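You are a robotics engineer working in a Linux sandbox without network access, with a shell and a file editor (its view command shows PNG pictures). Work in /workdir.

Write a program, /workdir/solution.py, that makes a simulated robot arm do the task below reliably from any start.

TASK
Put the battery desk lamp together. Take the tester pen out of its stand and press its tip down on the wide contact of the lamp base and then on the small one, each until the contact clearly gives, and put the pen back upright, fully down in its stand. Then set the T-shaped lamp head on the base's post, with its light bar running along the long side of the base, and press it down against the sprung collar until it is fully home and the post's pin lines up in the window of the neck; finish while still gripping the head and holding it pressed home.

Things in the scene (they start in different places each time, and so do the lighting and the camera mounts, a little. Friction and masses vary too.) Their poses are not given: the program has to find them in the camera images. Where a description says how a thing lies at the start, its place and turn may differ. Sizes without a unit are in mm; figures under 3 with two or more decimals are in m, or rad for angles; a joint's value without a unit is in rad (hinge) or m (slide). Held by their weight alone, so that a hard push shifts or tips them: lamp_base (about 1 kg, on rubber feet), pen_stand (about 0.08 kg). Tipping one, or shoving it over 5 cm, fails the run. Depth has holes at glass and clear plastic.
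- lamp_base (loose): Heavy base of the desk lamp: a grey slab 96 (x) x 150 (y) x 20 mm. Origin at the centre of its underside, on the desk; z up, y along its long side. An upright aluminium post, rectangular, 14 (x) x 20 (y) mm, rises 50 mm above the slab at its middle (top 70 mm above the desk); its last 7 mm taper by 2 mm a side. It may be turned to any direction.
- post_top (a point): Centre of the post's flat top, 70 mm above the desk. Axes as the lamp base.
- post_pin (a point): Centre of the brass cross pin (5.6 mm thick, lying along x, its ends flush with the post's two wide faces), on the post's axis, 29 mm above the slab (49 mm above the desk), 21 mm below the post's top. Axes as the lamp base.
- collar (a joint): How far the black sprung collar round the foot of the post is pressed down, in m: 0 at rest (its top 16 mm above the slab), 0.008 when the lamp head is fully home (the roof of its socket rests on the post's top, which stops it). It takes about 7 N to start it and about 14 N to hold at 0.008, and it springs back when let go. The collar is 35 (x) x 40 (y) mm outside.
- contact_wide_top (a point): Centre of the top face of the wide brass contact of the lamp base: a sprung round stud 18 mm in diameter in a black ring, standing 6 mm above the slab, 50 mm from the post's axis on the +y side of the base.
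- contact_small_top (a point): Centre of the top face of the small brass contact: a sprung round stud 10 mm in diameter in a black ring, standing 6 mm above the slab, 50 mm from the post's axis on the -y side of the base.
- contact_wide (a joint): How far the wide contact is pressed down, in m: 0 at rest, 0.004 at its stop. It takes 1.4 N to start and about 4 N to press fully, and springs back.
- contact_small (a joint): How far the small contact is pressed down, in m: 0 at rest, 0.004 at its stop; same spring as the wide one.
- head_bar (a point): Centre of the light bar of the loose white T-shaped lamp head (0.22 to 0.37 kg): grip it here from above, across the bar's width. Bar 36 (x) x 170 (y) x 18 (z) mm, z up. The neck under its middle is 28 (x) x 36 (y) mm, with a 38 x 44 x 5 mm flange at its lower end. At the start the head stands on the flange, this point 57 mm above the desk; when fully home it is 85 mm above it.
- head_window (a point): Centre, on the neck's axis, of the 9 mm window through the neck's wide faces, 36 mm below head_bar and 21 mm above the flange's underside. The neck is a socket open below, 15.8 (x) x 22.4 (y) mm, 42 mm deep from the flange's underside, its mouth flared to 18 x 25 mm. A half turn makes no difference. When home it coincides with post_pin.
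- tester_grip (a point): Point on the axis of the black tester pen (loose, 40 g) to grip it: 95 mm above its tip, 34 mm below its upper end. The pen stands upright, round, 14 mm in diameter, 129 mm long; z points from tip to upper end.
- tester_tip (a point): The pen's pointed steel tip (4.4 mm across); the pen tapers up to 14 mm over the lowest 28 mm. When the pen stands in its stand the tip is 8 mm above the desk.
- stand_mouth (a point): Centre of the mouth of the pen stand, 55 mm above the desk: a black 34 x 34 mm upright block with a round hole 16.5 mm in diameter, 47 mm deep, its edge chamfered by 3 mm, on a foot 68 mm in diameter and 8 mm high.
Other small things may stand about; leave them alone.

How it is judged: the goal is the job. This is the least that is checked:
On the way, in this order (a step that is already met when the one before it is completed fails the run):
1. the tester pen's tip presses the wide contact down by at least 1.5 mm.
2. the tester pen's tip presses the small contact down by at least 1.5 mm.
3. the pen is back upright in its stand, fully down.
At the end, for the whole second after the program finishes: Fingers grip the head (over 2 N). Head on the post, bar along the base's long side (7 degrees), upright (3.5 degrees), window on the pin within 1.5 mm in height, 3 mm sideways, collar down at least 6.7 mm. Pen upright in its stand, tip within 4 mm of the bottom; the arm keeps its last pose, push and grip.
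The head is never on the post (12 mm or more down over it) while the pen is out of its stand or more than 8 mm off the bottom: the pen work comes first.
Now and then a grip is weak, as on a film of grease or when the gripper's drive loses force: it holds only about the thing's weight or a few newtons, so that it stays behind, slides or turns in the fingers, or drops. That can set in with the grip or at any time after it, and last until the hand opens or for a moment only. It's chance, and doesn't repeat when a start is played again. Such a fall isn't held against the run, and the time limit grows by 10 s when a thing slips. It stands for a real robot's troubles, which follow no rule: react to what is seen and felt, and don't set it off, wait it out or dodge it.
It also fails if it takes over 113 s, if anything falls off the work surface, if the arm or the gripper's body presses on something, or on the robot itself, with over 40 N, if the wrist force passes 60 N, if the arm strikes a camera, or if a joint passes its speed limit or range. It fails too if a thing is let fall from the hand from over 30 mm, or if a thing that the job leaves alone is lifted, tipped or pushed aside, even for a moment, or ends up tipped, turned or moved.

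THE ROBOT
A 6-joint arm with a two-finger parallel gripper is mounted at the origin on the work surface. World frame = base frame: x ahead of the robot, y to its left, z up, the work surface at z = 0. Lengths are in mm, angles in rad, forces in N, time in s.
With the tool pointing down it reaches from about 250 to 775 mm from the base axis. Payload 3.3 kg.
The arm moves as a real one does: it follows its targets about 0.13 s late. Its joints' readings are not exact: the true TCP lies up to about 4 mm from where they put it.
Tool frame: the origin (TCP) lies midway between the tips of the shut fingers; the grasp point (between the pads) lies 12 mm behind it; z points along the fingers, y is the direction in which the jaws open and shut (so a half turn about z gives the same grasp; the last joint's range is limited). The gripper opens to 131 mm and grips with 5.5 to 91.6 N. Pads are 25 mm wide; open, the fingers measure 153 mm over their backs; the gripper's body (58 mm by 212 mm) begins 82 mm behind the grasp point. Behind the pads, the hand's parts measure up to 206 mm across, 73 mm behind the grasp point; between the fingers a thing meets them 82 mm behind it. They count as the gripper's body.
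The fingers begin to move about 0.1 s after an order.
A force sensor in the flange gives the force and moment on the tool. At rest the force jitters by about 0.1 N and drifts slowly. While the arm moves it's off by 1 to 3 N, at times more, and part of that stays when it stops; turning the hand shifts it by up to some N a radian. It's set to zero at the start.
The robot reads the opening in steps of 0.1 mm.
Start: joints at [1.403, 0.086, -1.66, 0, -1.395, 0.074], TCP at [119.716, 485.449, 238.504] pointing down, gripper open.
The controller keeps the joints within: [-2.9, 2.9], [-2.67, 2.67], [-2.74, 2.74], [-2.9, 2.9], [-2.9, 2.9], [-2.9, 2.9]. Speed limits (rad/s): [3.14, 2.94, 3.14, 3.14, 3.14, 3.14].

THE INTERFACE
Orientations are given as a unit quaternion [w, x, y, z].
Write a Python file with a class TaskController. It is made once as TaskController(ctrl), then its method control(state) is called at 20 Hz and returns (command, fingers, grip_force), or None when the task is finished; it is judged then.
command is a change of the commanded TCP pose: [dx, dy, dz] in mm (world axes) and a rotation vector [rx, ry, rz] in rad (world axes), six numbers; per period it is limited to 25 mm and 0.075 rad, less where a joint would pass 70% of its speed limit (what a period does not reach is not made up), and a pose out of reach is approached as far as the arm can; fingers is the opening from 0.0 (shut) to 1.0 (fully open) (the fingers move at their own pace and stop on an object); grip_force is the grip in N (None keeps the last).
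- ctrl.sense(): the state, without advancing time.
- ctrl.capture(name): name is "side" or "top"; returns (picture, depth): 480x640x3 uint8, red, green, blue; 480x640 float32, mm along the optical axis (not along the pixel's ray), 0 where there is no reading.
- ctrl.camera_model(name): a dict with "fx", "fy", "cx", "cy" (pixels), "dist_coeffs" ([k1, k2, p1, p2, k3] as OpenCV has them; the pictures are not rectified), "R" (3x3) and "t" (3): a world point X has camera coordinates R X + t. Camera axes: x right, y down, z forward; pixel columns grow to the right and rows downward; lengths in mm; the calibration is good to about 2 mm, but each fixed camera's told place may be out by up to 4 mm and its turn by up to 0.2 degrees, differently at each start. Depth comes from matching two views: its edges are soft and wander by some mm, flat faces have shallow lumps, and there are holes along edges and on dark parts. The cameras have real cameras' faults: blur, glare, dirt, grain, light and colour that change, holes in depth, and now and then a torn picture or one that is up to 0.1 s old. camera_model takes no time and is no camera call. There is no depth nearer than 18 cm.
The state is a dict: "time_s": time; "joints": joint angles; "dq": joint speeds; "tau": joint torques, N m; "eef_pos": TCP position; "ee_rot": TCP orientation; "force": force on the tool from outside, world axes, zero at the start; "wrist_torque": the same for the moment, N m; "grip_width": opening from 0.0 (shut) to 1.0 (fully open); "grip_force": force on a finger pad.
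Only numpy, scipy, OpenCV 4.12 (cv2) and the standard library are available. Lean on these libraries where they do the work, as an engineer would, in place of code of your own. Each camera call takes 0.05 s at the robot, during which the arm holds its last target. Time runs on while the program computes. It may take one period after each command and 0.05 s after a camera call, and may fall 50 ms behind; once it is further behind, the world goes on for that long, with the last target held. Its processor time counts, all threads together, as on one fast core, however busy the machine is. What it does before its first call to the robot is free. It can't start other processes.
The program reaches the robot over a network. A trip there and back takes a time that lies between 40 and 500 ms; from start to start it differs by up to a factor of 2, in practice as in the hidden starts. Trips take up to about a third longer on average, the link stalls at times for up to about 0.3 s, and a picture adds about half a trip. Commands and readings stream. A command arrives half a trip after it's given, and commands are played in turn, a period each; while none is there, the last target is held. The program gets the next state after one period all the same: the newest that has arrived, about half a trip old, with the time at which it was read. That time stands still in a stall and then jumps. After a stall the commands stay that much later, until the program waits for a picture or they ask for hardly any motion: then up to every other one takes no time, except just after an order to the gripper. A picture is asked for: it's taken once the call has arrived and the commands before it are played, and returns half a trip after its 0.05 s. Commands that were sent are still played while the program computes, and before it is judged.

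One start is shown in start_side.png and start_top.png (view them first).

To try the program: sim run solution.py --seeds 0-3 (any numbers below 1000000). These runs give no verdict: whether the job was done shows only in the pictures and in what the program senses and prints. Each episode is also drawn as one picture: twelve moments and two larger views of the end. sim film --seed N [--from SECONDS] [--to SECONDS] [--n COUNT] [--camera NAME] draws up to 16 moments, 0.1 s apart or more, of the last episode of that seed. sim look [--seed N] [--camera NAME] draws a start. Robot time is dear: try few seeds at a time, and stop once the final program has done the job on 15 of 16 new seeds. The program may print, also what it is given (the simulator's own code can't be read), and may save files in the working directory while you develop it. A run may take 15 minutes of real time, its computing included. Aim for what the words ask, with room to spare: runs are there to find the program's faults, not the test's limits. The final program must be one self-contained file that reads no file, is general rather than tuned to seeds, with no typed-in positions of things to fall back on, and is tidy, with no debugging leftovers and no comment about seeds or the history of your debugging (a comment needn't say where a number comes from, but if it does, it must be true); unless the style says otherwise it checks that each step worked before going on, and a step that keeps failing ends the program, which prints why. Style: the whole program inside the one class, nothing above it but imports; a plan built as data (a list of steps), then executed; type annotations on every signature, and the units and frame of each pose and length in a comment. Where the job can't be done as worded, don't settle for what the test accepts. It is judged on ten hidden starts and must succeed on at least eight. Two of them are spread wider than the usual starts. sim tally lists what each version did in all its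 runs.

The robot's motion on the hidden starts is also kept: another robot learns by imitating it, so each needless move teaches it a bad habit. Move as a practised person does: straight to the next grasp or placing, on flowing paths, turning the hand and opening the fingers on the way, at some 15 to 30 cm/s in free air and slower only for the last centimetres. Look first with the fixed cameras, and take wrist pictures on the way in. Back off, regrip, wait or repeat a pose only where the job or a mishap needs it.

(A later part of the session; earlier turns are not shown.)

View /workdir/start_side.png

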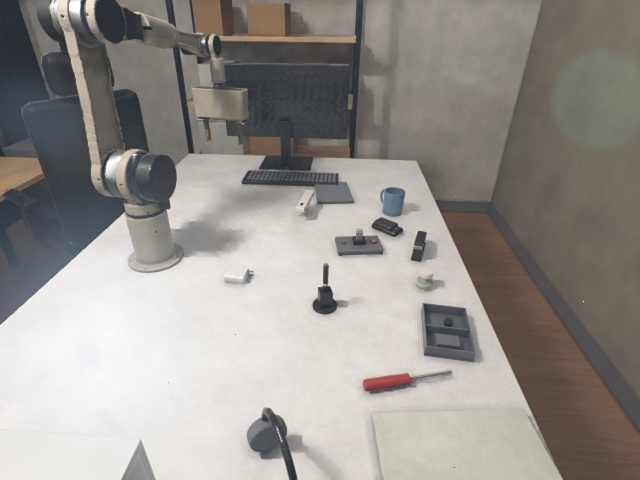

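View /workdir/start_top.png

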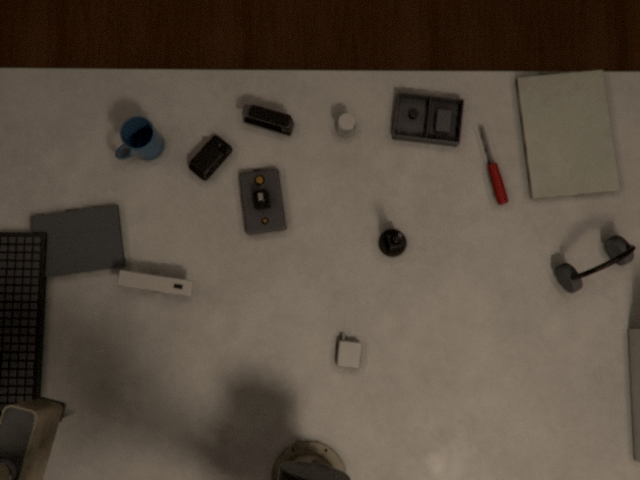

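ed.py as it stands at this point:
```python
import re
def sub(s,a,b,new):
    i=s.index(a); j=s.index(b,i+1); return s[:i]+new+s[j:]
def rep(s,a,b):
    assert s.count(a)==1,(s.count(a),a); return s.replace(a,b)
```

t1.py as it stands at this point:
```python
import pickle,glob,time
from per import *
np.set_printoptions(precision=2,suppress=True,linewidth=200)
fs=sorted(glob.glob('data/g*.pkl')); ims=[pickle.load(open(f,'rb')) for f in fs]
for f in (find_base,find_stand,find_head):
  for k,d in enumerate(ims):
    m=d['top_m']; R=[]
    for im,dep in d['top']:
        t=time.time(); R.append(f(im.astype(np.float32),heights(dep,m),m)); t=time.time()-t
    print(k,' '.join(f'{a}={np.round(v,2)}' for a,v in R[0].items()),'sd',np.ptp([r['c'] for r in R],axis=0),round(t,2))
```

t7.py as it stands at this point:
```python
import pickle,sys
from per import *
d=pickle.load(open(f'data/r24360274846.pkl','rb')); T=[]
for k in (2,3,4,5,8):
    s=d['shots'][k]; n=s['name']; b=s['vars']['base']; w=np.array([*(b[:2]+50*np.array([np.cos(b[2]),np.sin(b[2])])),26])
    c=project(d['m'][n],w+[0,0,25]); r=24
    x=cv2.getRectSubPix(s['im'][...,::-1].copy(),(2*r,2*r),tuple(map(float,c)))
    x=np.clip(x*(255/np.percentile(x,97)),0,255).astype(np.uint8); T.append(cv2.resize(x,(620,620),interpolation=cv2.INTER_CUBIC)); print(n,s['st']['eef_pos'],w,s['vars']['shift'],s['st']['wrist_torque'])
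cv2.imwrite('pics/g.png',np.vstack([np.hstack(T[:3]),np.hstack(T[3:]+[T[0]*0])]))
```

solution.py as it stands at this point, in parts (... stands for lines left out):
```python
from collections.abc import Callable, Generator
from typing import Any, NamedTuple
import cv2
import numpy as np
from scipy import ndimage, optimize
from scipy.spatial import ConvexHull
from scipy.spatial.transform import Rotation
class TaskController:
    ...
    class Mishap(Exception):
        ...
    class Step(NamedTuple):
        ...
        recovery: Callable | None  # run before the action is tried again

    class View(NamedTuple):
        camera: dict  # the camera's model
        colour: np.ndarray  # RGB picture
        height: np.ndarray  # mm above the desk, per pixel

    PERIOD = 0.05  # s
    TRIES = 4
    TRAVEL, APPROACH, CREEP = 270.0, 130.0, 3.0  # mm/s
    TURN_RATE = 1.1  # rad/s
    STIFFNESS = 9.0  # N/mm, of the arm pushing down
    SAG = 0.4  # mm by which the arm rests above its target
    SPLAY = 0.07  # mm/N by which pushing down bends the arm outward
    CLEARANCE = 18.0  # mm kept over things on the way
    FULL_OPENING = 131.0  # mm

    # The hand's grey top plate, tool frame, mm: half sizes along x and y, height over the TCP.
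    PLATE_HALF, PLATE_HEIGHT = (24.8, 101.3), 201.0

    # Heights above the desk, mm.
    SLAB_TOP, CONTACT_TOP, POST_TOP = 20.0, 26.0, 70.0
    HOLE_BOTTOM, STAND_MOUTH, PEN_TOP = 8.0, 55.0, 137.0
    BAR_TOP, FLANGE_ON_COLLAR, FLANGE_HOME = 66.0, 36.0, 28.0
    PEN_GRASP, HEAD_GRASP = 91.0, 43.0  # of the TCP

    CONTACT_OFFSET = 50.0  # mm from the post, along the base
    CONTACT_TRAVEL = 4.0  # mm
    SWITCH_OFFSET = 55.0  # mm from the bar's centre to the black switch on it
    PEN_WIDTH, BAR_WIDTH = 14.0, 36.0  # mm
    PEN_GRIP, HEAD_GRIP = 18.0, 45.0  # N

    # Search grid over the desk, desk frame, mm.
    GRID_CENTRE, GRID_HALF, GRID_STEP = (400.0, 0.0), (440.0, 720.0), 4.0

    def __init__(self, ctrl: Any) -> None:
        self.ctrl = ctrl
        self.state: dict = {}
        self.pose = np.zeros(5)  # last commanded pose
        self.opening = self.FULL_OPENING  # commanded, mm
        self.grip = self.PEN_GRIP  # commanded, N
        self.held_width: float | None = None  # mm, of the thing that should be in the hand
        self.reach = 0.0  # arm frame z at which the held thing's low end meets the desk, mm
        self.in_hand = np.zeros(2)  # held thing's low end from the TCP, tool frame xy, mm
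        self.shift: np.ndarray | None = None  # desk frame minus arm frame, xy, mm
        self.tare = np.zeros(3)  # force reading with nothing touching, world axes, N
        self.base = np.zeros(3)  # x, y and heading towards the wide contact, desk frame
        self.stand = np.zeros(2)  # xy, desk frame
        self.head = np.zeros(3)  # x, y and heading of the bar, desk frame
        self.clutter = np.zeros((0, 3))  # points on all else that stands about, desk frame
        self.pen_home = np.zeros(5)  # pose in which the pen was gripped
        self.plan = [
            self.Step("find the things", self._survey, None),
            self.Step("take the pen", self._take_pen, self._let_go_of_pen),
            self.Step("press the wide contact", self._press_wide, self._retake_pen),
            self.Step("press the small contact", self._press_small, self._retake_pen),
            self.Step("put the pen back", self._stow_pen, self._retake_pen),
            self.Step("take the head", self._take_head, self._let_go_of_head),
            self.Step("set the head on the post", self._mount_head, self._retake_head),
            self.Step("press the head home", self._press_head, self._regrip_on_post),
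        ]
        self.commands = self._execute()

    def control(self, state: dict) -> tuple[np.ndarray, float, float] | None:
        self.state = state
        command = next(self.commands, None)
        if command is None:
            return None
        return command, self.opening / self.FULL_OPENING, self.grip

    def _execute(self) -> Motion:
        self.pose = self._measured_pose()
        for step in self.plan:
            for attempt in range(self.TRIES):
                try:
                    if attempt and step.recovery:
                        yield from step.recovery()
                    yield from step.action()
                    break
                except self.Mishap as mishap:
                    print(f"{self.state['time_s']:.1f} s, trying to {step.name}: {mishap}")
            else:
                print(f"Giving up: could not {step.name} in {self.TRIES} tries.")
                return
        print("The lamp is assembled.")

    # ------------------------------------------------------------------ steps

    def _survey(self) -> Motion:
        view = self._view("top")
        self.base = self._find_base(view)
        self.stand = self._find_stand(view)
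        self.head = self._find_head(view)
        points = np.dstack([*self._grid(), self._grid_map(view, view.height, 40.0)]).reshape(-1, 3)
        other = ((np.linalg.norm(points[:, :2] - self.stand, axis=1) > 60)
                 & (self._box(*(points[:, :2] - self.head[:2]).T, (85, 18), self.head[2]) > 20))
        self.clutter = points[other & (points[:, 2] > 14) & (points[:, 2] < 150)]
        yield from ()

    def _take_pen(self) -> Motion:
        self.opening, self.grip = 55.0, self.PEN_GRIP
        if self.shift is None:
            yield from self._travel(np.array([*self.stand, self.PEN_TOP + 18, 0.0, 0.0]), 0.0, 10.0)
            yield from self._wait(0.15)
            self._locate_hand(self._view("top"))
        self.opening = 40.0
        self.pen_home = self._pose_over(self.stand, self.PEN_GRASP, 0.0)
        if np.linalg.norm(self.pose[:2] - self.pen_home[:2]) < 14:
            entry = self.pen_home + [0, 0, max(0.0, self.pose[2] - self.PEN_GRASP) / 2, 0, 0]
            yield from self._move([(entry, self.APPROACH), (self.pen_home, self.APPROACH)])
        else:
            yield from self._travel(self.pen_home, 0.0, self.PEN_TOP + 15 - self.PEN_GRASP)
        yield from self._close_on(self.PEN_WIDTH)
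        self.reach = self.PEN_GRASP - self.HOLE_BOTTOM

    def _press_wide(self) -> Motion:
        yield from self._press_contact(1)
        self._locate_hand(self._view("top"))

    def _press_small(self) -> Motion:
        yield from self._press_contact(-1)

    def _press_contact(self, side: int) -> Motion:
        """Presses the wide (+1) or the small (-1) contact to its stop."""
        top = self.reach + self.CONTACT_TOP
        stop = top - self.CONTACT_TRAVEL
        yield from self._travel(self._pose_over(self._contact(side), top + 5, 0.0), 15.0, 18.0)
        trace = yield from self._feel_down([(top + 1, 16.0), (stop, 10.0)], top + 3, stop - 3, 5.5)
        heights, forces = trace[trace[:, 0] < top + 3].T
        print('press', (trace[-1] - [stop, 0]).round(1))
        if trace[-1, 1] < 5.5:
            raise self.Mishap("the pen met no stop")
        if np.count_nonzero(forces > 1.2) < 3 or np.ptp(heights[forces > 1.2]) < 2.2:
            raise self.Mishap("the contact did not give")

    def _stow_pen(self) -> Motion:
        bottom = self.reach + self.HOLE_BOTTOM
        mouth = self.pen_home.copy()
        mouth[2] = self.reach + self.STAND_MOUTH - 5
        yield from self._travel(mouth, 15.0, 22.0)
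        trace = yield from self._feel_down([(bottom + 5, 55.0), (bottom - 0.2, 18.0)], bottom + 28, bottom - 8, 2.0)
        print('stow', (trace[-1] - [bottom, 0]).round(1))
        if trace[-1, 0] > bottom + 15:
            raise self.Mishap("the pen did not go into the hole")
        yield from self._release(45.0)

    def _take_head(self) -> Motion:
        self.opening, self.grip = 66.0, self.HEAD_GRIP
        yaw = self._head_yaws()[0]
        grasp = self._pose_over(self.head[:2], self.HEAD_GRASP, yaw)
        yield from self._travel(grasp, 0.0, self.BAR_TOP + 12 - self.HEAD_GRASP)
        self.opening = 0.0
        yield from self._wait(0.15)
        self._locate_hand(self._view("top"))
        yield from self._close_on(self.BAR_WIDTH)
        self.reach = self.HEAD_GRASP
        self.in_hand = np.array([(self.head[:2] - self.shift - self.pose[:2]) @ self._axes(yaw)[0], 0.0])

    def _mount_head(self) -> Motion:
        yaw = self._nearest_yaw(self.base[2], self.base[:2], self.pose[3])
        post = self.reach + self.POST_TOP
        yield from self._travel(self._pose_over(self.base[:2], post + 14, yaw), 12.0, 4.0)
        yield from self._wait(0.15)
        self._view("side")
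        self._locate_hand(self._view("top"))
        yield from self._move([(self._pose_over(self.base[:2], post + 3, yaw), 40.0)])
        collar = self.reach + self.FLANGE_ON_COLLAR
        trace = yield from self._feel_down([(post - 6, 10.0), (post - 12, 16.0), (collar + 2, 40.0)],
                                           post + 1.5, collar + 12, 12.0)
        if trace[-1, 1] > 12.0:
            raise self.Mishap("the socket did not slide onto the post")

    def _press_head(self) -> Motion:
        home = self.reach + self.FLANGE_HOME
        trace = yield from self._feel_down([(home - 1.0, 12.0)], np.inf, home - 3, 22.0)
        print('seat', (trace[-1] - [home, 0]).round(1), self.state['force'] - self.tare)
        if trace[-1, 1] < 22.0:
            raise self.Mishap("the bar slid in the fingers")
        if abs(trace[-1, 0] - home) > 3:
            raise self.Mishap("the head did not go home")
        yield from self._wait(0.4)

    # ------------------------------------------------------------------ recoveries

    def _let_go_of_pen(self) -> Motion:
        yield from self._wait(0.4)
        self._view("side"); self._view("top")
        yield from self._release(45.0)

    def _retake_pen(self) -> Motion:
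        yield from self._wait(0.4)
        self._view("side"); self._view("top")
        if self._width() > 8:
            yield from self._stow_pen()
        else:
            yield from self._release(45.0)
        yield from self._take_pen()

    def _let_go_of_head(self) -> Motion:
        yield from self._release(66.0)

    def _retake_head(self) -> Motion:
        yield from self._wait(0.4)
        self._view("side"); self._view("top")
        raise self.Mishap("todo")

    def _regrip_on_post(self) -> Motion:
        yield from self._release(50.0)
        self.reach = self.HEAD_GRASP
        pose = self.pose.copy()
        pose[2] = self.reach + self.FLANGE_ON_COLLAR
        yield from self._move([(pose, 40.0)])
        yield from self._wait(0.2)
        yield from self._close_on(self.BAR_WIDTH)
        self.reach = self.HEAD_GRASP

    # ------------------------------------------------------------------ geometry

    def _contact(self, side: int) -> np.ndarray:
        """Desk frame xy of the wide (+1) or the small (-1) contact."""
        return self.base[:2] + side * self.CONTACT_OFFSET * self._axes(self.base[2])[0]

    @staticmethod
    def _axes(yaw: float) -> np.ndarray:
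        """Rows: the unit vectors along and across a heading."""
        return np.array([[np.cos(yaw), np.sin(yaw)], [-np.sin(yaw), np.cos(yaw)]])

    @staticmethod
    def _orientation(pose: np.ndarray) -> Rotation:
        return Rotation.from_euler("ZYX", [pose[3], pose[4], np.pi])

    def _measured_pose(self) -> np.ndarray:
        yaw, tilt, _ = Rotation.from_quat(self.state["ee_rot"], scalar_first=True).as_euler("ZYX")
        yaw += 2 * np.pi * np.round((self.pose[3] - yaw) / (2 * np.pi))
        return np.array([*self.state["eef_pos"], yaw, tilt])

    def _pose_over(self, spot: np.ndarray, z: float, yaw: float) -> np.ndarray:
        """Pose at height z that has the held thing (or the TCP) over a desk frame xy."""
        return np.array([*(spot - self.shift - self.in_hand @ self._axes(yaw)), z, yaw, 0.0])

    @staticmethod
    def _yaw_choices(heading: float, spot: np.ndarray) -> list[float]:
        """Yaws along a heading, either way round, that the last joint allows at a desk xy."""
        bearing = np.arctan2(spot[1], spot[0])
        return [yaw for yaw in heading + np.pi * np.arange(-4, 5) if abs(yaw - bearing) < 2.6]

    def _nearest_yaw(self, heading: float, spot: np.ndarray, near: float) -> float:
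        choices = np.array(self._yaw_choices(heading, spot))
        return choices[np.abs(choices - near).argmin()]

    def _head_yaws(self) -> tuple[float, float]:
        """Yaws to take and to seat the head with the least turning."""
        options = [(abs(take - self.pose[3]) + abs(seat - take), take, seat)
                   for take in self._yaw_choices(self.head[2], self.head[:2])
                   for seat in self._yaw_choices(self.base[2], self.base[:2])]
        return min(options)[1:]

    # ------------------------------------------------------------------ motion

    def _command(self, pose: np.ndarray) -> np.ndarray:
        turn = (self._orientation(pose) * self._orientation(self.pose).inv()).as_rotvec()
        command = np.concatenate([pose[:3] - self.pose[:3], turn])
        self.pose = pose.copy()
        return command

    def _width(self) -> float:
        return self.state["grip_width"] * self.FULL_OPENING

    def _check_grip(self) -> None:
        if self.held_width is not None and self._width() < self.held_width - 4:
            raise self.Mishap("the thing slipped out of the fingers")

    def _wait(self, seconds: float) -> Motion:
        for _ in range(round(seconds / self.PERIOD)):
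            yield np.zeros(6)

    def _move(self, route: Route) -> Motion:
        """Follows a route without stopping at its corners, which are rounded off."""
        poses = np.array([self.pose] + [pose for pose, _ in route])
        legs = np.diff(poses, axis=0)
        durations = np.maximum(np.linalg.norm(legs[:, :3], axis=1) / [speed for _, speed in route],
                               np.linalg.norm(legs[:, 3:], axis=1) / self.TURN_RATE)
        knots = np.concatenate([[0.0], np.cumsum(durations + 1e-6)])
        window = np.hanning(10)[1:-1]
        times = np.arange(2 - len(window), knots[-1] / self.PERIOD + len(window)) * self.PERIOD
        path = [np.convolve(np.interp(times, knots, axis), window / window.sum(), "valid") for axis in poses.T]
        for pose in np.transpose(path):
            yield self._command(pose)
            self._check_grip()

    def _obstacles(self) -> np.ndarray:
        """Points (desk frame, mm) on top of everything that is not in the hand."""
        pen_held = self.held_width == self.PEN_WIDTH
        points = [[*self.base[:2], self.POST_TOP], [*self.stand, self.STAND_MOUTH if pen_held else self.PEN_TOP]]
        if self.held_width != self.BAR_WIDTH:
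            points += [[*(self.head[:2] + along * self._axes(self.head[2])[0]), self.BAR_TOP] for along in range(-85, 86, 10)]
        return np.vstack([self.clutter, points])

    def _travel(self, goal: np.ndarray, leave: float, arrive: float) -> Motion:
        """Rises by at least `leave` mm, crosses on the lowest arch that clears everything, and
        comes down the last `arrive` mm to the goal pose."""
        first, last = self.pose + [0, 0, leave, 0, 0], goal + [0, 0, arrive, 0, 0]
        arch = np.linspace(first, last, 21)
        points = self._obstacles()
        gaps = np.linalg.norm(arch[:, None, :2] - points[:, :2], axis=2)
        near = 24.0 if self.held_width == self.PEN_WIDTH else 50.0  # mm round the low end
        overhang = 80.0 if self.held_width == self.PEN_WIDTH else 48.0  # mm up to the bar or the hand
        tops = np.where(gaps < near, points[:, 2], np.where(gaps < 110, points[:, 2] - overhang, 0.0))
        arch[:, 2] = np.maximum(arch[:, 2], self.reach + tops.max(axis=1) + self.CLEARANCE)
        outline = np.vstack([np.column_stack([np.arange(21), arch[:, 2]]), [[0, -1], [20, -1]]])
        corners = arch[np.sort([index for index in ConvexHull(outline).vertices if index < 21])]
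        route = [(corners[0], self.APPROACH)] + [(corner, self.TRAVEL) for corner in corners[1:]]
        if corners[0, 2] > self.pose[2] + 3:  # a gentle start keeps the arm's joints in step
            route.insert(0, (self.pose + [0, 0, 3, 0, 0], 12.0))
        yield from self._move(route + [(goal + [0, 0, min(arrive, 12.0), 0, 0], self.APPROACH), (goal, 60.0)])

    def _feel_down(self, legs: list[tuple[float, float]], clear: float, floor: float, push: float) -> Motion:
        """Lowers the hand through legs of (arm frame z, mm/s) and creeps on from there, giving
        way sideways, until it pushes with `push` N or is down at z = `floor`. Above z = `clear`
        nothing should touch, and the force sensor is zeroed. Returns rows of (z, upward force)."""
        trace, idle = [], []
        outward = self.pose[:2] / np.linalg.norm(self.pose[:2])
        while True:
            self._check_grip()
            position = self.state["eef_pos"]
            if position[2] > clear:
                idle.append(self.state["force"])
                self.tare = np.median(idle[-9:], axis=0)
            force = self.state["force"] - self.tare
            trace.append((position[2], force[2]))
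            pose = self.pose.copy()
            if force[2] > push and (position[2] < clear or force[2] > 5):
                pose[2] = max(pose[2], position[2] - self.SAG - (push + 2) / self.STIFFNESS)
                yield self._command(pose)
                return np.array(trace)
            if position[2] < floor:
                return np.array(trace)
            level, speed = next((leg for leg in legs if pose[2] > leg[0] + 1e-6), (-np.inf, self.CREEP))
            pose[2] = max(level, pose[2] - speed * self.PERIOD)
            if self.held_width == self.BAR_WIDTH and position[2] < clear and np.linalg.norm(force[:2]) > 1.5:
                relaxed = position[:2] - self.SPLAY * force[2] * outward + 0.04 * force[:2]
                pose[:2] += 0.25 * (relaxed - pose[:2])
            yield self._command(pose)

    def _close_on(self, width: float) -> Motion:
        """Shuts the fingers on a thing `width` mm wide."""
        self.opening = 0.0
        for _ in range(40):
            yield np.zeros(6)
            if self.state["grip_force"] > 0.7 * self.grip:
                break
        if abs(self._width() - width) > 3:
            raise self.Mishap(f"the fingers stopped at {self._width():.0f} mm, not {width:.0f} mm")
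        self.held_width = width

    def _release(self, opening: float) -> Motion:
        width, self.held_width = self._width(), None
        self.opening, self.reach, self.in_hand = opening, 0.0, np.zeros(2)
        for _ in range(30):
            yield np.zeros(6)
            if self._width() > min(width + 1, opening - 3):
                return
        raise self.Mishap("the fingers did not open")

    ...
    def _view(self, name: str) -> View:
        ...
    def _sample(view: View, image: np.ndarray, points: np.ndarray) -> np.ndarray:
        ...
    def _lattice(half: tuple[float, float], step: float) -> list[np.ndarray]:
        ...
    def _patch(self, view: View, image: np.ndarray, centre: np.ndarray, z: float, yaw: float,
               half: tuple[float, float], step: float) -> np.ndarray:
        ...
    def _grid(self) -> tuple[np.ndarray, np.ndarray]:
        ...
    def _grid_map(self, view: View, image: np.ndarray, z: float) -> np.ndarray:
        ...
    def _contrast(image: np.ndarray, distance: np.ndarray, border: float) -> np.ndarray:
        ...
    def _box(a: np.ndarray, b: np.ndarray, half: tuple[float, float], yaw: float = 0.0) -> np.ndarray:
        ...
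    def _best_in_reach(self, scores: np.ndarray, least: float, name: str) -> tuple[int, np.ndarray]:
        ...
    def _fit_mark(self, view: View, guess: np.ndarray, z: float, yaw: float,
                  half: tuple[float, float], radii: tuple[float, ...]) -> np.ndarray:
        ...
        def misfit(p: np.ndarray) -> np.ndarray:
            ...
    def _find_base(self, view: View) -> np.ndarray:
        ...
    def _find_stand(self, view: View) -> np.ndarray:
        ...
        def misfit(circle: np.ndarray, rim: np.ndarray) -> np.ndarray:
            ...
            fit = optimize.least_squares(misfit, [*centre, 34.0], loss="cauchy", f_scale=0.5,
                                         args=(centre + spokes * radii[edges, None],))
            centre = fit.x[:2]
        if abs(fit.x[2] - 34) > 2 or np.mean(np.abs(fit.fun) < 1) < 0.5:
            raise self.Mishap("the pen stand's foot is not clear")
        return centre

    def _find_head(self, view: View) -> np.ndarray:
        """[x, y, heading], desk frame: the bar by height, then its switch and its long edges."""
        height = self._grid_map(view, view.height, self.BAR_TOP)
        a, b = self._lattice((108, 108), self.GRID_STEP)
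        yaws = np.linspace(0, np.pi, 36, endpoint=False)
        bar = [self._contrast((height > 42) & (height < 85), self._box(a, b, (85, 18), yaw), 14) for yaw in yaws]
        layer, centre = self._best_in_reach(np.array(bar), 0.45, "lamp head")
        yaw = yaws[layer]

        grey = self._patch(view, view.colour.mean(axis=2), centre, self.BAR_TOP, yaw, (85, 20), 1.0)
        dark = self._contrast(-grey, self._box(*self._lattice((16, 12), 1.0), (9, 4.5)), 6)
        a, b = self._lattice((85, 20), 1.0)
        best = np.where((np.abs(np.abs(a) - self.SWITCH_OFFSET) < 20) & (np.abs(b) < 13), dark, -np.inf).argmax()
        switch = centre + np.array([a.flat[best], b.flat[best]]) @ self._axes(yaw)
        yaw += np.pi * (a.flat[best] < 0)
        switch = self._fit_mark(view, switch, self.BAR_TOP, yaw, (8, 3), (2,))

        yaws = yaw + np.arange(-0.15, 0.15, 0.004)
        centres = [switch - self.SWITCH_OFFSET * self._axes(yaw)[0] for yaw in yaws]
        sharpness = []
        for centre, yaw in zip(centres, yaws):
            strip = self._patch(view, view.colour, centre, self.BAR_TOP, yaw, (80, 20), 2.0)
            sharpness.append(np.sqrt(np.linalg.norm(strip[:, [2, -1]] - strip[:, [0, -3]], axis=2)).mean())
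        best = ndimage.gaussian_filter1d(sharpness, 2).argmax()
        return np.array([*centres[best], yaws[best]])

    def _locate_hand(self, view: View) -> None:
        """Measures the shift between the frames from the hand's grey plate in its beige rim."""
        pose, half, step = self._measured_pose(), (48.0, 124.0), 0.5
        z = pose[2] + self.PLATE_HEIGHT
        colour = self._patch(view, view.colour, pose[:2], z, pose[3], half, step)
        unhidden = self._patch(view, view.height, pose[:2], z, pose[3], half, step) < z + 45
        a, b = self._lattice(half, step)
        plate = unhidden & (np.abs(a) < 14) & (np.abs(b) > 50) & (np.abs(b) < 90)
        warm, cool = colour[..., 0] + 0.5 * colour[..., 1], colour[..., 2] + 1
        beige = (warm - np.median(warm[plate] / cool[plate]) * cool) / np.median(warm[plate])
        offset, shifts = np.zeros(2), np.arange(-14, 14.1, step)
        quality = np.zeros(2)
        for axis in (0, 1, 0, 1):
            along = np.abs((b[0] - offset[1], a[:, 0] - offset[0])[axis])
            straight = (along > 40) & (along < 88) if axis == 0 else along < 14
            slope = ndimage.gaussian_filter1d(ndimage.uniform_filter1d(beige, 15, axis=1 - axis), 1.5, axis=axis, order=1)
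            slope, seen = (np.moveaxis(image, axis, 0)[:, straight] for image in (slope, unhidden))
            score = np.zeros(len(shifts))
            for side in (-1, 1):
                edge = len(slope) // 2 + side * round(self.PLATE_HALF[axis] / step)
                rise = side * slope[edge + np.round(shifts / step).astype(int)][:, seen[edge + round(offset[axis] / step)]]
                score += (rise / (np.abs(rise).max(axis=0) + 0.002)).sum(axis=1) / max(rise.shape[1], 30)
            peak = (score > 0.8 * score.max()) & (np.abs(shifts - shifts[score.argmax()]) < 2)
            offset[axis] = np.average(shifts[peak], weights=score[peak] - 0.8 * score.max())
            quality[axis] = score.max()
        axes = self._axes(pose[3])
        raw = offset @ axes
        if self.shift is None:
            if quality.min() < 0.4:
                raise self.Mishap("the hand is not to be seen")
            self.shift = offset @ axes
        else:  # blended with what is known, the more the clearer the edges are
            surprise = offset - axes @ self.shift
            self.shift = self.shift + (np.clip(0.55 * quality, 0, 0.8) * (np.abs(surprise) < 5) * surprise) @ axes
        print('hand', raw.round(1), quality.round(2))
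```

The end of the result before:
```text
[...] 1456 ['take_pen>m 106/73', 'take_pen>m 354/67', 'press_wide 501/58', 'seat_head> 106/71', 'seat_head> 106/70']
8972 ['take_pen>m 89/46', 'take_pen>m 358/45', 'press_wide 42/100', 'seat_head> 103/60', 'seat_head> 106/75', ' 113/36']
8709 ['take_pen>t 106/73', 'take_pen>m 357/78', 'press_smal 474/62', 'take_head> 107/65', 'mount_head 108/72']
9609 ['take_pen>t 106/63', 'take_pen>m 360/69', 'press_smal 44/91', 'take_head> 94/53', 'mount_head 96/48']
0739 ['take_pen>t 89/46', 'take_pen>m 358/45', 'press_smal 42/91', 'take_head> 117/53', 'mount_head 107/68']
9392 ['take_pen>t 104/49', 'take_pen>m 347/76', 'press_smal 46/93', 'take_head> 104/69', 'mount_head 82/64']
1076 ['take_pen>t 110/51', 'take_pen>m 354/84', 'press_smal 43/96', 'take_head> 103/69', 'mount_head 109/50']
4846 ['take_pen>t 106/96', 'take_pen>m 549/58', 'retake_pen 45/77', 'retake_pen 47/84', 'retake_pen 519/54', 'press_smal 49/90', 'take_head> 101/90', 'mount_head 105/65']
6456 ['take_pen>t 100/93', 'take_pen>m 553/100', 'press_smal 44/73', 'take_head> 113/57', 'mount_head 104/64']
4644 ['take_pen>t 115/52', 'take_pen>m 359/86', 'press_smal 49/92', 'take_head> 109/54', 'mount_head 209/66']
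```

```bash
cd /workdir; cp solution.py v2.py; cat > p2.py <<'E'
from ed import *
s=open('v2.py').read()
s=sub(s,"    PERIOD = 0.05","    def control",'''    PERIOD = 0.05  # s
    LAG = 0.45  # s from giving a command to reading its effect
    TRIES = 4
    TRAVEL, LADEN, APPROACH, CREEP = 270.0, 210.0, 130.0, 3.0  # mm/s
    TURN_RATE, TILT_RATE = 1.1, 0.6  # rad/s
    STIFFNESS = 9.0  # N/mm, of the arm pushing down
    SAG = 0.4  # mm by which the arm rests above its target
    SPLAY = 0.08  # mm/N by which pushing down bends the arm outward
    CLEARANCE = 24.0  # mm kept over things on the way
    FULL_OPENING = 131.0  # mm

    # The hand's grey top plate, tool frame, mm: half sizes along x and y, height over the TCP.
    PLATE_HALF, PLATE_HEIGHT = (24.8, 101.3), 201.0

    # Heights above the desk, mm.
    SLAB_TOP, CONTACT_TOP, POST_TOP = 20.0, 26.0, 70.0
    HOLE_BOTTOM, STAND_MOUTH, PEN_TOP = 8.0, 55.0, 137.0
    BAR_TOP, FLANGE_ON_COLLAR, FLANGE_HOME = 66.0, 36.0, 28.0
    PEN_GRASP, HEAD_GRASP = 91.0, 42.0  # of the TCP

    CONTACT_OFFSET = 50.0  # mm from the post, along the base
    CONTACT_TRAVEL = 4.0  # mm
    SWITCH_OFFSET = 55.0  # mm from the bar's centre to the black switch on it
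    PEN_WIDTH, BAR_WIDTH = 14.0, 36.0  # mm
    PEN_GRIP, HEAD_GRIP = 18.0, 45.0  # N
    CONTACT_PUSH, HOME_PUSH = 5.5, 22.0  # N, well over what the springs take
    HEAD_WEIGHT = 3.0  # N, roughly
    LYING_GRASP, LYING_TILT = 85.0, 0.47  # mm from its tip, and tilt, to grip a fallen pen

    # Search grid over the desk, desk frame, mm.
    GRID_CENTRE, GRID_HALF, GRID_STEP = (400.0, 0.0), (440.0, 720.0), 4.0

    def __init__(self, ctrl: Any) -> None:
        self.ctrl = ctrl
        self.state: dict = {}
        self.attempt = 0  # failures of the present step

        # The arm and the hand.
        self.pose = np.zeros(5)  # last commanded pose
        self.parked = np.zeros(5)  # the starting pose, out of the cameras' way
        self.opening = self.FULL_OPENING  # commanded, mm
        self.grip = self.PEN_GRIP  # commanded, N
        self.tare = np.zeros(3)  # force reading with nothing touching, world axes, N
        self.shift: np.ndarray | None = None  # desk frame minus arm frame, xy, mm

        # What the hand holds.
        self.held_width: float | None = None  # mm; None for nothing
        self.gripped_at = np.zeros(5)  # pose in which it was gripped
        self.reach = 0.0  # arm frame z of the TCP at which its low end would meet the desk, mm
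        self.in_hand = np.zeros(2)  # its low end from the TCP, along and across the yaw, mm
        self.slipped = False  # whether this grip has been weak

        # The things, desk frame, mm and rad.
        self.base = np.zeros(3)  # x, y and heading towards the wide contact
        self.stand = np.zeros(2)  # x, y
        self.head = np.zeros(3)  # x, y and heading of the bar
        self.head_level = 0.0  # height of the flange where the head rests
        self.clutter = np.zeros((0, 3))  # points on all else that stands about
        self.first_view: Any = None  # the top view before anything was moved
        self.side_error = 0.0  # x at which the side camera sees the pen, less its true x
        self.pen_contrast = 0.0  # how clearly the side camera sees the pen

        self.plan = [
            self.Step("find the things", self._survey, None),
            self.Step("take the pen", self._take_pen, self._rescue_pen),
            self.Step("press the wide contact", self._press_wide, self._retake_pen),
            self.Step("press the small contact", self._press_small, self._retake_pen),
            self.Step("put the pen back", self._stow_pen, self._rescue_pen),
            self.Step("take the head", self._take_head, self._rescue_head),
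            self.Step("set the head on the post", self._mount_head, self._retake_head),
            self.Step("press the head home", self._press_head, self._regrip_on_post),
        ]
        self.commands = self._execute()

''')
s=sub(s,"    def _execute","    # ------------------------------------------------------------------ geometry",'''    def _execute(self) -> Motion:
        self.pose = self._measured_pose()
        self.parked = self.pose.copy()
        for step in self.plan:
            for self.attempt in range(self.TRIES):
                try:
                    if self.attempt and step.recovery:
                        yield from step.recovery()
                    yield from step.action()
                    break
                except self.Mishap as mishap:
                    print(f"{self.state['time_s']:.1f} s, trying to {step.name}: {mishap}")
            else:
                print(f"Giving up: could not {step.name} in {self.TRIES} tries.")
                return
        print("The lamp is assembled.")

    # ------------------------------------------------------------------ steps

    def _survey(self) -> Motion:
        view = self.first_view = self._view("top")
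        self.base = self._find_base(view)
        self.stand = self._find_stand(view)
        self.head, self.head_level = self._find_head(view)
        points = np.dstack([*self._grid(), self._grid_map(view, view.height, 40.0)]).reshape(-1, 3)
        other = ((np.linalg.norm(points[:, :2] - self.stand, axis=1) > 60)
                 & (self._box(*(points[:, :2] - self.head[:2]).T, (85, 18), self.head[2]) > 20))
        self.clutter = points[other & (points[:, 2] > 14) & (points[:, 2] < 150)]
        self.side_error, _, self.pen_contrast = self._sight_pen(np.array([*self.stand, self.PEN_TOP]), 0.03)
        print('pen', round(self.side_error, 1), round(self.pen_contrast, 2))
        yield from ()

    def _take_pen(self) -> Motion:
        self.opening, self.grip = 45.0, self.PEN_GRIP
        if self.shift is None:
            yield from self._travel(np.array([*self.stand, self.PEN_TOP + 18, 0.0, 0.0]), 0.0, 10.0)
            yield from self._wait(0.15)
            self._locate_hand(self._view("top"))
        grasp = self._pose_over(self.stand, self.PEN_GRASP, 0.0)
        if self._is_over(grasp, 15.0):
            entry = grasp + [0, 0, max(0.0, self.pose[2] - grasp[2]) / 2, 0, 0]
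            yield from self._move([(entry, self.APPROACH), (grasp, self.APPROACH)])
        else:
            yield from self._travel(grasp, 0.0, self.PEN_TOP + 15 - self.PEN_GRASP)
        yield from self._close_on(self.PEN_WIDTH, self.PEN_GRASP - self.HOLE_BOTTOM)

    def _press_wide(self) -> Motion:
        yield from self._press_contact(1)
        stand_in_arm_frame = self.stand - self.shift
        self._locate_hand(self._view("top"))
        self.stand = stand_in_arm_frame + self.shift  # the pen goes back exactly where it came from

    def _press_small(self) -> Motion:
        yield from self._press_contact(-1)

    def _press_contact(self, side: int) -> Motion:
        """Presses the wide (+1) or the small (-1) contact to its stop."""
        top = self.reach + self.CONTACT_TOP
        stop = top - self.CONTACT_TRAVEL
        yield from self._travel(self._pose_over(self._contact(side), top + 5, 0.0), 15.0, 18.0)
        trace = yield from self._feel_down([(top + 1, 16.0), (stop, 10.0)], top + 3, stop - 2, self.CONTACT_PUSH)
        touching = trace[(trace[:, 0] < top + 3) & (trace[:, 1] > 1.0), 0]
        print('press', (trace[-1] - [stop, 0]).round(1), np.ptp(touching).round(1) if len(touching) else 0)
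        if trace[-1, 1] < self.CONTACT_PUSH:
            raise self.Mishap("the pen met no stop")
        if len(touching) < 3 or np.ptp(touching) < 1.6:
            raise self.Mishap("the contact did not give")

    def _stow_pen(self) -> Motion:
        if self.held_width is None:  # a rescue has put it back
            return
        mouth = self._pose_over(self.stand, self.reach + self.STAND_MOUTH - 5, 0.0)
        yield from self._travel(mouth, 15.0, 22.0)
        yield from self._lower_pen(55.0, mouth[2] - 12)

    def _lower_pen(self, speed: float, clear: float) -> Motion:
        """Lowers the pen (mm/s) to the bottom of the hole and lets go; `clear` as in _feel_down."""
        bottom = self.reach + self.HOLE_BOTTOM
        trace = yield from self._feel_down([(bottom + 5, speed), (bottom - 0.2, 18.0)], clear, bottom - 3, 2.0)
        print('stow', (trace[-1] - [bottom, 0]).round(1))
        if trace[-1, 0] > bottom + 33:
            raise self.Mishap("the pen did not go into the hole")
        yield from self._release(45.0)

    def _take_head(self) -> Motion:
        self.opening, self.grip = 66.0, self.HEAD_GRIP
        yaw = self._head_yaw()
        grasp = self._pose_over(self.head[:2], self.head_level + self.HEAD_GRASP, yaw)
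        if not self._is_over(grasp, 6.0):
            yield from self._travel(grasp, 0.0, self.BAR_TOP + 12 - self.HEAD_GRASP)
        yield from self._wait(0.1)
        self.opening = 0.0
        yield from self._wait(0.05)
        self.tare = self.state["force"] - [0, 0, self.HEAD_WEIGHT]
        view = self._view("top")  # taken while the fingers close
        self._locate_hand(view)
        if not self._pen_stands(view):
            raise self.Mishap("the pen is not standing in its stand")
        yield from self._close_on(self.BAR_WIDTH, self.HEAD_GRASP)
        self.in_hand = np.array([(self.head[:2] - self.shift - self.pose[:2]) @ self._axes(yaw)[0], 0.0])

    def _mount_head(self) -> Motion:
        """Lowers the socket over the post until the flange meets the collar."""
        if self.head_level == self.FLANGE_ON_COLLAR:  # it fell onto the post and was gripped there
            return
        yaw = self._nearest_yaw(self.base[2], self.base[:2], self.pose[3])
        post = self.reach + self.POST_TOP
        yield from self._travel(self._pose_over(self.base[:2], post + 22, yaw), 12.0, 4.0)
        yield from self._wait(0.15)
        view = self._view("top")
        self._locate_hand(view)
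        gap = 20.0 if self.slipped or self._bar_has_sunk(view) else 3.0
        yield from self._move([(self._pose_over(self.base[:2], post + gap, yaw), 60.0)])
        collar = self.reach + self.FLANGE_ON_COLLAR
        trace = yield from self._feel_down([(post - 6, 10.0), (collar - 6, 22.0)], post + gap - 1.5, collar - 4, 5.0)
        print('mount', gap, (trace[-1] - [collar, 0]).round(1))
        if trace[-1, 0] > collar + 23:
            raise self.Mishap("the socket did not slide onto the post")
        self.reach = trace[-1, 0] - self.FLANGE_ON_COLLAR

    def _press_head(self) -> Motion:
        home = self.reach + self.FLANGE_HOME
        trace = yield from self._feel_down([(home - 2.0, 14.0)], np.inf, home - 3, self.HOME_PUSH)
        if trace[-1, 1] < self.HOME_PUSH:
            raise self.Mishap("the bar slid in the fingers")
        if trace[-1, 0] > home + 2:
            raise self.Mishap("the head stuck before it was home")
        yield from self._wait(self.LAG)
        print('seat', (trace[-1] - [home, 0]).round(1), (self.state['force'] - self.tare).round(1))
        if self.state["force"][2] - self.tare[2] < self.HOME_PUSH - 4 or self._grip_is_weak():
            raise self.Mishap("the push did not hold")

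    # ------------------------------------------------------------------ recoveries

    def _retake_pen(self) -> Motion:
        yield from self._rescue_pen()
        yield from self._take_pen()

    def _rescue_pen(self) -> Motion:
        """Gets the pen back into its stand, wherever it is, and leaves the hand open."""
        yield from self._settle()
        if self.held_width is not None:
            yield from self._return_pen()
        else:
            yield from self._release(45.0)
            contrast = self._sight_pen(np.array([*self.stand, self.PEN_TOP]), 0.16)[2]
            print('standing?', contrast)
            if contrast < 0.6 * self.pen_contrast:
                yield from self._look_again()
                return
        if self.attempt > 1:
            yield from self._look_again()

    def _return_pen(self) -> Motion:
        """Puts back a pen that may have slid and turned in the fingers."""
        over = self._pose_over(self.stand, self.reach + self.STAND_MOUTH + 40, 0.0)
        if not self._is_over(over, 4.0) or self.pose[2] > self.reach + self.STAND_MOUTH - 20:
            yield from self._travel(over, 0.0, 5.0)
            yield from self._wait(0.25)
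            offset, lean, contrast = self._sight_pen(np.array([*(self.pose[:2] + self.shift), self.pose[2]]), 0.5)
            print('held pen', offset - self.side_error, lean, contrast)
            if contrast > 0.25 * self.pen_contrast:
                self.in_hand = np.array([(offset - self.side_error) * np.cos(lean), 0.0])
                upright = self._pose_over(self.stand, over[2], 0.0) + [0, 0, 0, 0, lean]
                yield from self._move([(upright, 60.0)])
        yield from self._lower_pen(35.0, self.pose[2] - 4)

    def _look_again(self) -> Motion:
        """Clears the top camera's view, finds the things anew and stands up a fallen pen."""
        view = yield from self._clear_view()
        if not self._pen_stands(view):
            yield from self._stand_pen_up(*self._find_lying_pen(view))
            view = yield from self._clear_view()
            if not self._pen_stands(view):
                raise self.Mishap("the pen is not standing in its stand")
        self.head, self.head_level = self._find_head(view)

    def _clear_view(self) -> Motion:
        """Parks the arm, finds the base and the stand again and returns the top view."""
        yield from self._travel(self.parked, 0.0, 0.0)
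        yield from self._settle()
        view = self._view("top")
        self.stand = self._find_stand(view)
        try:
            self.base = self._find_base(view)
        except self.Mishap:
            print("Something hides the base; its last known place is kept.")
        return view

    def _stand_pen_up(self, tip: np.ndarray, heading: float, level: float) -> Motion:
        """Picks up a pen that lies at a height `level` (mm), from its tip (desk frame xy) along
        a heading, with the hand tilted; then tilts the other way and lowers it into the stand."""
        spot = tip + self.LYING_GRASP * self._axes(heading)[0]
        yaw = self._nearest_yaw(heading, spot, np.arctan2(spot[1], spot[0]))
        sense = np.sign(np.cos(yaw - heading))
        self.opening, self.grip = 36.0, 2 * self.PEN_GRIP
        above = self._pose_over(spot, level + 20, yaw) + [0, 0, 0, 0, sense * self.LYING_TILT]
        yield from self._travel(above, 0.0, 30.0)
        yield from self._settle()
        trace = yield from self._feel_down([(level + 2, 7.0)], level + 15, level - 2, 2.5)
        self.pose, raised = self.pose.copy(), self.pose.copy()
        raised[2] = trace[-1, 0] + 0.6
        yield from self._move([(raised, 20.0)])
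        yield from self._close_on(self.PEN_WIDTH, self.LYING_GRASP)
        sideways = self._nearest_yaw(np.arctan2(self.stand[1], self.stand[0]) + np.pi / 2, self.stand, yaw)
        over = self._pose_over(self.stand, self.reach + self.STAND_MOUTH + 15, sideways)
        over[4] = sense * (self.LYING_TILT - np.pi / 2)
        yield from self._travel(over, 150.0, 15.0)
        yield from self._settle()
        yield from self._move([(over, 40.0)])
        yield from self._lower_pen(25.0, over[2] - 6)

    def _retake_head(self) -> Motion:
        yield from self._rescue_head()
        yield from self._take_head()

    def _rescue_head(self) -> Motion:
        """Sets the head down if it is still held, and finds it again unless it never left."""
        yield from self._settle()
        stayed = self.held_width == self.BAR_WIDTH and self._is_over(self.gripped_at, 12.0)
        if self.held_width == self.PEN_WIDTH:
            yield from self._return_pen()
        elif self.held_width is not None:
            if stayed:
                yield from self._move([(self.gripped_at, 30.0)])
            else:
                yield from self._travel(self.gripped_at + [0, 0, 26, 0, 0], 0.0, 5.0)
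                yield from self._feel_down([(self.gripped_at[2], 10.0)], self.pose[2] - 2, self.gripped_at[2], 5.0)
        yield from self._release(66.0)
        if not stayed or self.attempt > 1:
            yield from self._look_again()

    def _regrip_on_post(self) -> Motion:
        """Lets the collar lift the head, which the post now holds, and grips the bar afresh."""
        yield from self._release(48.0)
        grasp = self.pose.copy()
        grasp[2] = self.HEAD_GRASP + self.FLANGE_ON_COLLAR
        yield from self._move([(grasp, 40.0)])
        yield from self._close_on(self.BAR_WIDTH, self.HEAD_GRASP + self.SAG)

''')
s=rep(s,"        self.pose, raised = self.pose.copy(), self.pose.copy()\n","        raised = self.pose.copy()\n")
s=sub(s,"    def _head_yaws","    # ------------------------------------------------------------------ motion",'''    def _head_yaw(self) -> float:
        """Yaw in which to take the head so that taking and seating it need the least turning."""
        options = [(abs(take - self.pose[3]) + abs(seat - take), take)
                   for take in self._yaw_choices(self.head[2], self.head[:2])
                   for seat in self._yaw_choices(self.base[2], self.base[:2])]
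        return min(options)[1]

    def _is_over(self, pose: np.ndarray, margin: float) -> bool:
        """Whether the hand is turned like a pose and within `margin` mm of it sideways."""
        return bool(np.linalg.norm(self.pose[:2] - pose[:2]) < margin and np.abs(self.pose[3:] - pose[3:]).max() < 0.2)

''')
s=sub(s,"    def _check_grip","    def _obstacles",'''    def _grip_is_weak(self) -> bool:
        return self.state["grip_force"] < 0.8 * self.grip

    def _check_grip(self) -> None:
        """A weak grip calls for a fresh one; a head well on its way gets that on the post."""
        if self.held_width is None:
            return
        if self._width() < self.held_width - 4:
            self.held_width = None
            raise self.Mishap("it slipped out of the fingers")
        if self._grip_is_weak() and not self.slipped:
            self.slipped = True
            print('weak', self.state['time_s'], self.state['grip_force'])
            if self.held_width == self.PEN_WIDTH or np.linalg.norm(self.pose[:2] - self.gripped_at[:2]) < 40:
                raise self.Mishap("the grip went weak")

    def _wait(self, seconds: float) -> Motion:
        for _ in range(round(seconds / self.PERIOD)):
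            yield np.zeros(6)

    def _settle(self) -> Motion:
        """Lets the arm come to rest, then takes stock of where it is and what it holds."""
        yield from self._wait(self.LAG + 0.1)
        measured = self._measured_pose()
        if np.linalg.norm(measured[:3] - self.pose[:3]) > 5 and np.abs(self.state["dq"]).max() < 0.01:
            self.pose = measured  # the controller cut a command short
        if self.held_width is not None and self._width() < self.held_width - 4:
            self.held_width = None

    def _move(self, route: Route) -> Motion:
        """Follows a route without stopping at its corners, which are rounded off."""
        poses = np.array([self.pose] + [pose for pose, _ in route])
        legs = np.abs(np.diff(poses, axis=0))
        durations = np.max([np.linalg.norm(legs[:, :3], axis=1) / [speed for _, speed in route],
                            np.hypot(legs[:, 3] / self.TURN_RATE, legs[:, 4] / self.TILT_RATE)], axis=0)
        knots = np.concatenate([[0.0], np.cumsum(durations + 1e-6)])
        window = np.hanning(10)[1:-1]
        times = np.arange(2 - len(window), knots[-1] / self.PERIOD + len(window)) * self.PERIOD
        path = [np.convolve(np.interp(times, knots, axis), window / window.sum(), "valid") for axis in poses.T]
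        for pose in np.transpose(path):
            stride = pose - self.pose
            yield self._command(pose)
            try:
                self._check_grip()
            except self.Mishap:
                for share in (0.7, 0.4, 0.15):  # brake, so as not to shake the thing out
                    yield self._command(self.pose + share * stride)
                raise

''')
s=rep(s,"""self.BAR_TOP] for along in range(-85, 86, 10)]""","""self.head_level + self.BAR_TOP]
                       for along in range(-85, 86, 10)]""")
s=rep(s,"""[(corner, self.TRAVEL) for corner in corners[1:]]""","""[(corner, speed) for corner in corners[1:]]""")
s=rep(s,"""        route = [(corners[0]""","""        speed = self.LADEN if self.held_width == self.BAR_WIDTH else self.TRAVEL
        route = [(corners[0]""")
s=rep(s,"""            pose[2] = max(level, pose[2] - speed * self.PERIOD)
""","""            lead = speed * self.LAG + self.SAG + push / self.STIFFNESS  # bounds the force if readings stall
            pose[2] = min(pose[2], max(level, pose[2] - speed * self.PERIOD, position[2] - lead))
""")
s=rep(s,"""                pose[2] = max(pose[2], position[2] - self.SAG - (push + 2) / self.STIFFNESS)
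                yield self._command(pose)
""","""                if ease:
                    pose[2] = max(pose[2], position[2] - self.SAG - (push + 2) / self.STIFFNESS)
                    yield self._command(pose)
""")
s=sub(s,"    def _feel_down","        trace, idle",'''    def _feel_down(self, legs: list[tuple[float, float]], clear: float, floor: float, push: float,
                   ease: bool = True) -> Motion:
        """Lowers the hand through legs of (arm frame z, mm/s) and creeps on from there until it
        pushes with `push` N or is down at z = `floor`; `ease` takes back the commands' overshoot.
        Above z = `clear` nothing should touch, and the force sensor is zeroed. A held head is
        let follow the post sideways. Returns rows of (z, upward force)."""
''')
s=rep(s,"""        trace = yield from self._feel_down([(post - 6, 10.0), (collar - 6, 22.0)], post + gap - 1.5, collar - 4, 5.0)""",
"""        legs = [(post - 6, 10.0), (collar - 7, 20.0)]
        trace = yield from self._feel_down(legs, post + gap - 1.5, collar - 4, 5.0, ease=False)""")
s=rep(s,"""            raise self.Mishap("the socket did not slide""","""            yield from self._move([(self.pose + [0, 0, 15, 0, 0], self.APPROACH)])
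            raise self.Mishap("the socket did not slide""")
s=sub(s,"    def _close_on","    def _release",'''    def _close_on(self, width: float, reach: float) -> Motion:
        """Shuts the fingers on a thing `width` mm wide whose low end is `reach` mm below the TCP."""
        self.opening, shut = 0.0, 0
        for _ in range(40):
            yield np.zeros(6)
            shut += self._width() < width + 1
            if shut > 5 or (shut and not self._grip_is_weak()):
                break
        if abs(self._width() - width) > 3:
            raise self.Mishap(f"the fingers stopped at {self._width():.0f} mm, not {width:.0f} mm")
        self.held_width, self.reach, self.gripped_at, self.slipped = width, reach, self.pose.copy(), False
        self._check_grip()

''')
s=rep(s,"""            if self._width() > min(width + 1, opening - 3):""","""            if self._width() > min(width + 1, opening - 3) and self.state["grip_force"] < 0.5:""")
s=sub(s,"    def _find_head","        grey = self._patch",'''    def _find_head(self, view: View) -> tuple[np.ndarray, float]:
        """[x, y, heading] in the desk frame, and the height (mm) of what the head stands on:
        the bar is found by height, then placed by its switch and its long edges."""
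        height = self._grid_map(view, view.height, self.BAR_TOP)
        a, b = self._lattice((108, 108), self.GRID_STEP)
        yaws = np.linspace(0, np.pi, 36, endpoint=False)
        bar = [self._contrast((height > 42) & (height < 115), self._box(a, b, (85, 18), yaw), 14) for yaw in yaws]
        layer, centre = self._best_in_reach(np.array(bar), 0.45, "lamp head")
        yaw = yaws[layer]
        ridge = self._patch(view, view.height, centre, self.BAR_TOP, yaw, (64, 8), 4.0).max(axis=1)
        levels = np.array([0.0, self.SLAB_TOP, self.FLANGE_ON_COLLAR])
        level = levels[np.abs(levels + self.BAR_TOP - np.median(ridge)).argmin()]
        top = level + self.BAR_TOP
        if np.median(np.abs(ridge - top)) > 9:
            raise self.Mishap("the head is not standing upright")
        eye = -view.camera["R"].T @ view.camera["t"]
        centre += (eye[:2] - centre) * level / (eye[2] - self.BAR_TOP)

''')
i=s.index("        grey = self._patch"); j=s.index("    def _locate_hand")
s=s[:i]+s[i:j].replace("self.BAR_TOP","top").replace("yaws[best]])\n","yaws[best]]), level\n")+'''    def _pen_stands(self, view: View) -> bool:
        """Whether the top view has something taller than the stand where the pen should be."""
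        return bool(self._patch(view, view.height, self.stand, 120.0, 0.0, (14, 14), 2.0).max() > self.STAND_MOUTH + 8)

    def _bar_has_sunk(self, view: View) -> bool:
        """Whether the top view shows the ends of the held bar lower than they were gripped."""
        top = self.pose[2] - self.reach + self.BAR_TOP
        rise = self._patch(view, view.height, self.pose[:2] + self.shift, top, self.pose[3], (76, 8), 2.0) - top
        ends = rise[(np.abs(self._lattice((76, 8), 2.0)[0]) > 44) & (rise > -35) & (rise < 12)]
        print('bar', len(ends), np.median(ends) if len(ends) else 0)
        return len(ends) > 30 and np.median(ends) < -8

    def _sight_pen(self, start: np.ndarray, most_lean: float) -> tuple[float, float, float]:
        """Looks from the side for the pen as a dark line running down from a desk frame point.
        Returns its x offset there (mm), its lean towards +x on the way down, and its contrast."""
        view = self._view("side")
        shade = np.log(view.colour.mean(axis=2) + 8)
        offsets, down = np.arange(-28, 28.1, 0.5), np.arange(8.0, 60.0, 2.0)[:, None]
        lines = []
        for lean in np.arange(-most_lean, most_lean + 0.001, 0.015):
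            x = start[0] + offsets + down * np.tan(lean)
            strip = self._sample(view, shade, np.dstack(np.broadcast_arrays(x, start[1], start[2] - down)))
            strip = ndimage.uniform_filter1d(strip, 14, axis=1)
            darkness = (np.minimum(strip[:, :-48], strip[:, 48:]) - strip[:, 24:-24]).mean(axis=0)
            lines.append((darkness.max(), offsets[24 + darkness.argmax()], lean))
        contrast, offset, lean = max(lines)
        return offset, lean, contrast

    def _find_lying_pen(self, view: View) -> tuple[np.ndarray, float, float]:
        """Tip (desk frame xy), heading from tip to upper end, and the height (mm) of what it lies
        on, of a fallen pen: a dark rod that the first view did not have."""
        darkened = np.log((self.first_view.colour.mean(axis=2) + 8) / (view.colour.mean(axis=2) + 8))
        a, b = self._lattice((60, 60), self.GRID_STEP)
        yaws = np.linspace(0, np.pi, 36, endpoint=False)
        flat = self._grid_map(view, darkened, 7.0)
        layer, centre = self._best_in_reach(
            np.array([self._contrast(flat, self._box(a, b, (46, 6), yaw), 10) for yaw in yaws]), 0.2, "pen")
        on_base = self._box(*(centre - self.base[:2]), (75, 48), self.base[2]) < 0
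        level = self.SLAB_TOP if on_base else 0.0

        along, across = self._lattice((75, 14), 1.0)
        from_tip = along + 65
        inside = (from_tip > 0) & (from_tip < 129) & (np.abs(across) < np.interp(from_tip, [0, 28], [2.2, 7]))
        blackness = np.interp(from_tip, [30, 34, 64, 67, 70, 73], [0.55, 1, 1, 0.3, 0.3, 1])  # cone, white band
        template = cv2.GaussianBlur((inside * blackness).astype(np.float32), (0, 0), 1.5)
        fits = []
        for heading in (yaws[layer] + np.arange(-0.14, 0.141, 0.02)[:, None] + [0, np.pi]).ravel():
            patch = self._patch(view, darkened, centre, level + 7, heading, (115, 24), 1.0)
            _, score, _, (column, row) = cv2.minMaxLoc(cv2.matchTemplate(patch, template, cv2.TM_CCOEFF_NORMED))
            fits.append((score, heading, row - 40 - 65, column - 10))
        print('lying', centre, max(fits), max(f[0] for f in fits[::2]), max(f[0] for f in fits[1::2]))
        _, heading, *tip = max(fits)
        return centre + tip @ self._axes(heading), heading, level

'''+s[j:]
open('solution.py','w').write(s)
E
python3 p2.py; cat > t11.py <<'E'
import pickle,glob,numpy as np,time
from solution import TaskController as T
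class C:
    def __init__(s,m): s.m=m
    def capture(s,n): return s.cur[n]
    def sense(s): return {}
    def camera_model(s,n): return s.m[n]
for f in sorted(glob.glob('data/g*.pkl')):
    d=pickle.load(open(f,'rb')); c=C({n:d[n+'_m'] for n in('top','side')})
    for i in range(2):
        c.cur={n:d[n][i] for n in('top','side')}
        t=T(c); t0=time.process_time(); list(t._survey()); print('   ',t.head.round(1),t.head_level,round(time.process_time()-t0,2))
d=pickle.load(open('data/r24360274846.pkl','rb')); c=C(d['m']); t=T(c)
for s in d['shots']:
    if s['name']=='side':
        c.cur={'side':(s['im'],s['dep'])}; v=s['vars']; print(s['st']['time_s'],t._sight_pen(s['st']['eef_pos']+[*v['shift'],0],.5))
E
python3 t11.py | paste - - - -
```

```text
pen -3.5 0.97	    [ 456.3 -226.     4.1] 0.0 2.46	pen -3.5 0.97	    [ 456.4 -226.     4.1] 0.0 2.16
pen 6.0 1.42	    [ 452.1 -397.7    2.7] 0.0 1.93	pen 6.0 1.41	    [ 452.2 -397.7    2.7] 0.0 2.04
pen 0.5 0.71	    [ 483.4 -338.5    5.9] 0.0 2.19	pen 0.0 0.72	    [ 483.4 -338.7    5.9] 0.0 2.41
pen 0.5 1.35	    [507.3 276.7   6.1] 0.0 2.54	pen 0.5 1.36	    [507.3 276.6   6.1] 0.0 1.8
pen -3.5 1.59	    [ 528.6 -194.6    0.9] 0.0 1.82	pen -3.5 1.58	    [ 528.6 -194.6    0.9] 0.0 1.62
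pen 2.0 1.3	    [ 493.9 -371.4    4. ] 0.0 1.8	pen 1.0 1.31	    [ 494.  -371.4    4. ] 0.0 1.92
pen 3.5 1.26	    [4.572e+02 3.512e+02 4.000e-01] 0.0 2.05	pen 3.0 1.25	    [4.572e+02 3.512e+02 4.000e-01] 0.0 2.07
pen -6.0 0.92	    [468.3 358.8   4.3] 0.0 2.67	pen -5.5 0.92	    [468.2 358.8   4.3] 0.0 2.43
pen 1.0 1.16	    [4.44e+02 3.50e+02 1.00e-01] 0.0 2.48	pen 1.5 1.16	    [4.44e+02 3.50e+02 1.00e-01] 0.0 2.38
pen -2.0 1.17	    [ 465.3 -179.2    2.3] 0.0 1.82	pen -2.0 1.16	    [ 465.3 -179.2    2.3] 0.0 2.12
pen -1.0 0.8	    [ 521.7 -246.1    3.3] 0.0 2.67	pen -1.0 0.8	    [ 521.7 -246.1    3.3] 0.0 2.58
pen 5.5 1.07	    [456.3 268.4   1.7] 0.0 1.8	pen 5.5 0.99	    [456.4 268.4   1.7] 0.0 2.16
10.725 (np.float64(-16.0), np.float64(0.32500000000000073), np.float32(0.33139685))	21.4917 (np.float64(-4.5), np.float64(0.13000000000000056), np.float32(0.322051))	25.35 (np.float64(1.0), np.float64(0.04000000000000048), np.float32(0.97215706))	49.1167 (np.float64(16.0), np.float64(-0.09499999999999964), np.float32(0.23334378))
```

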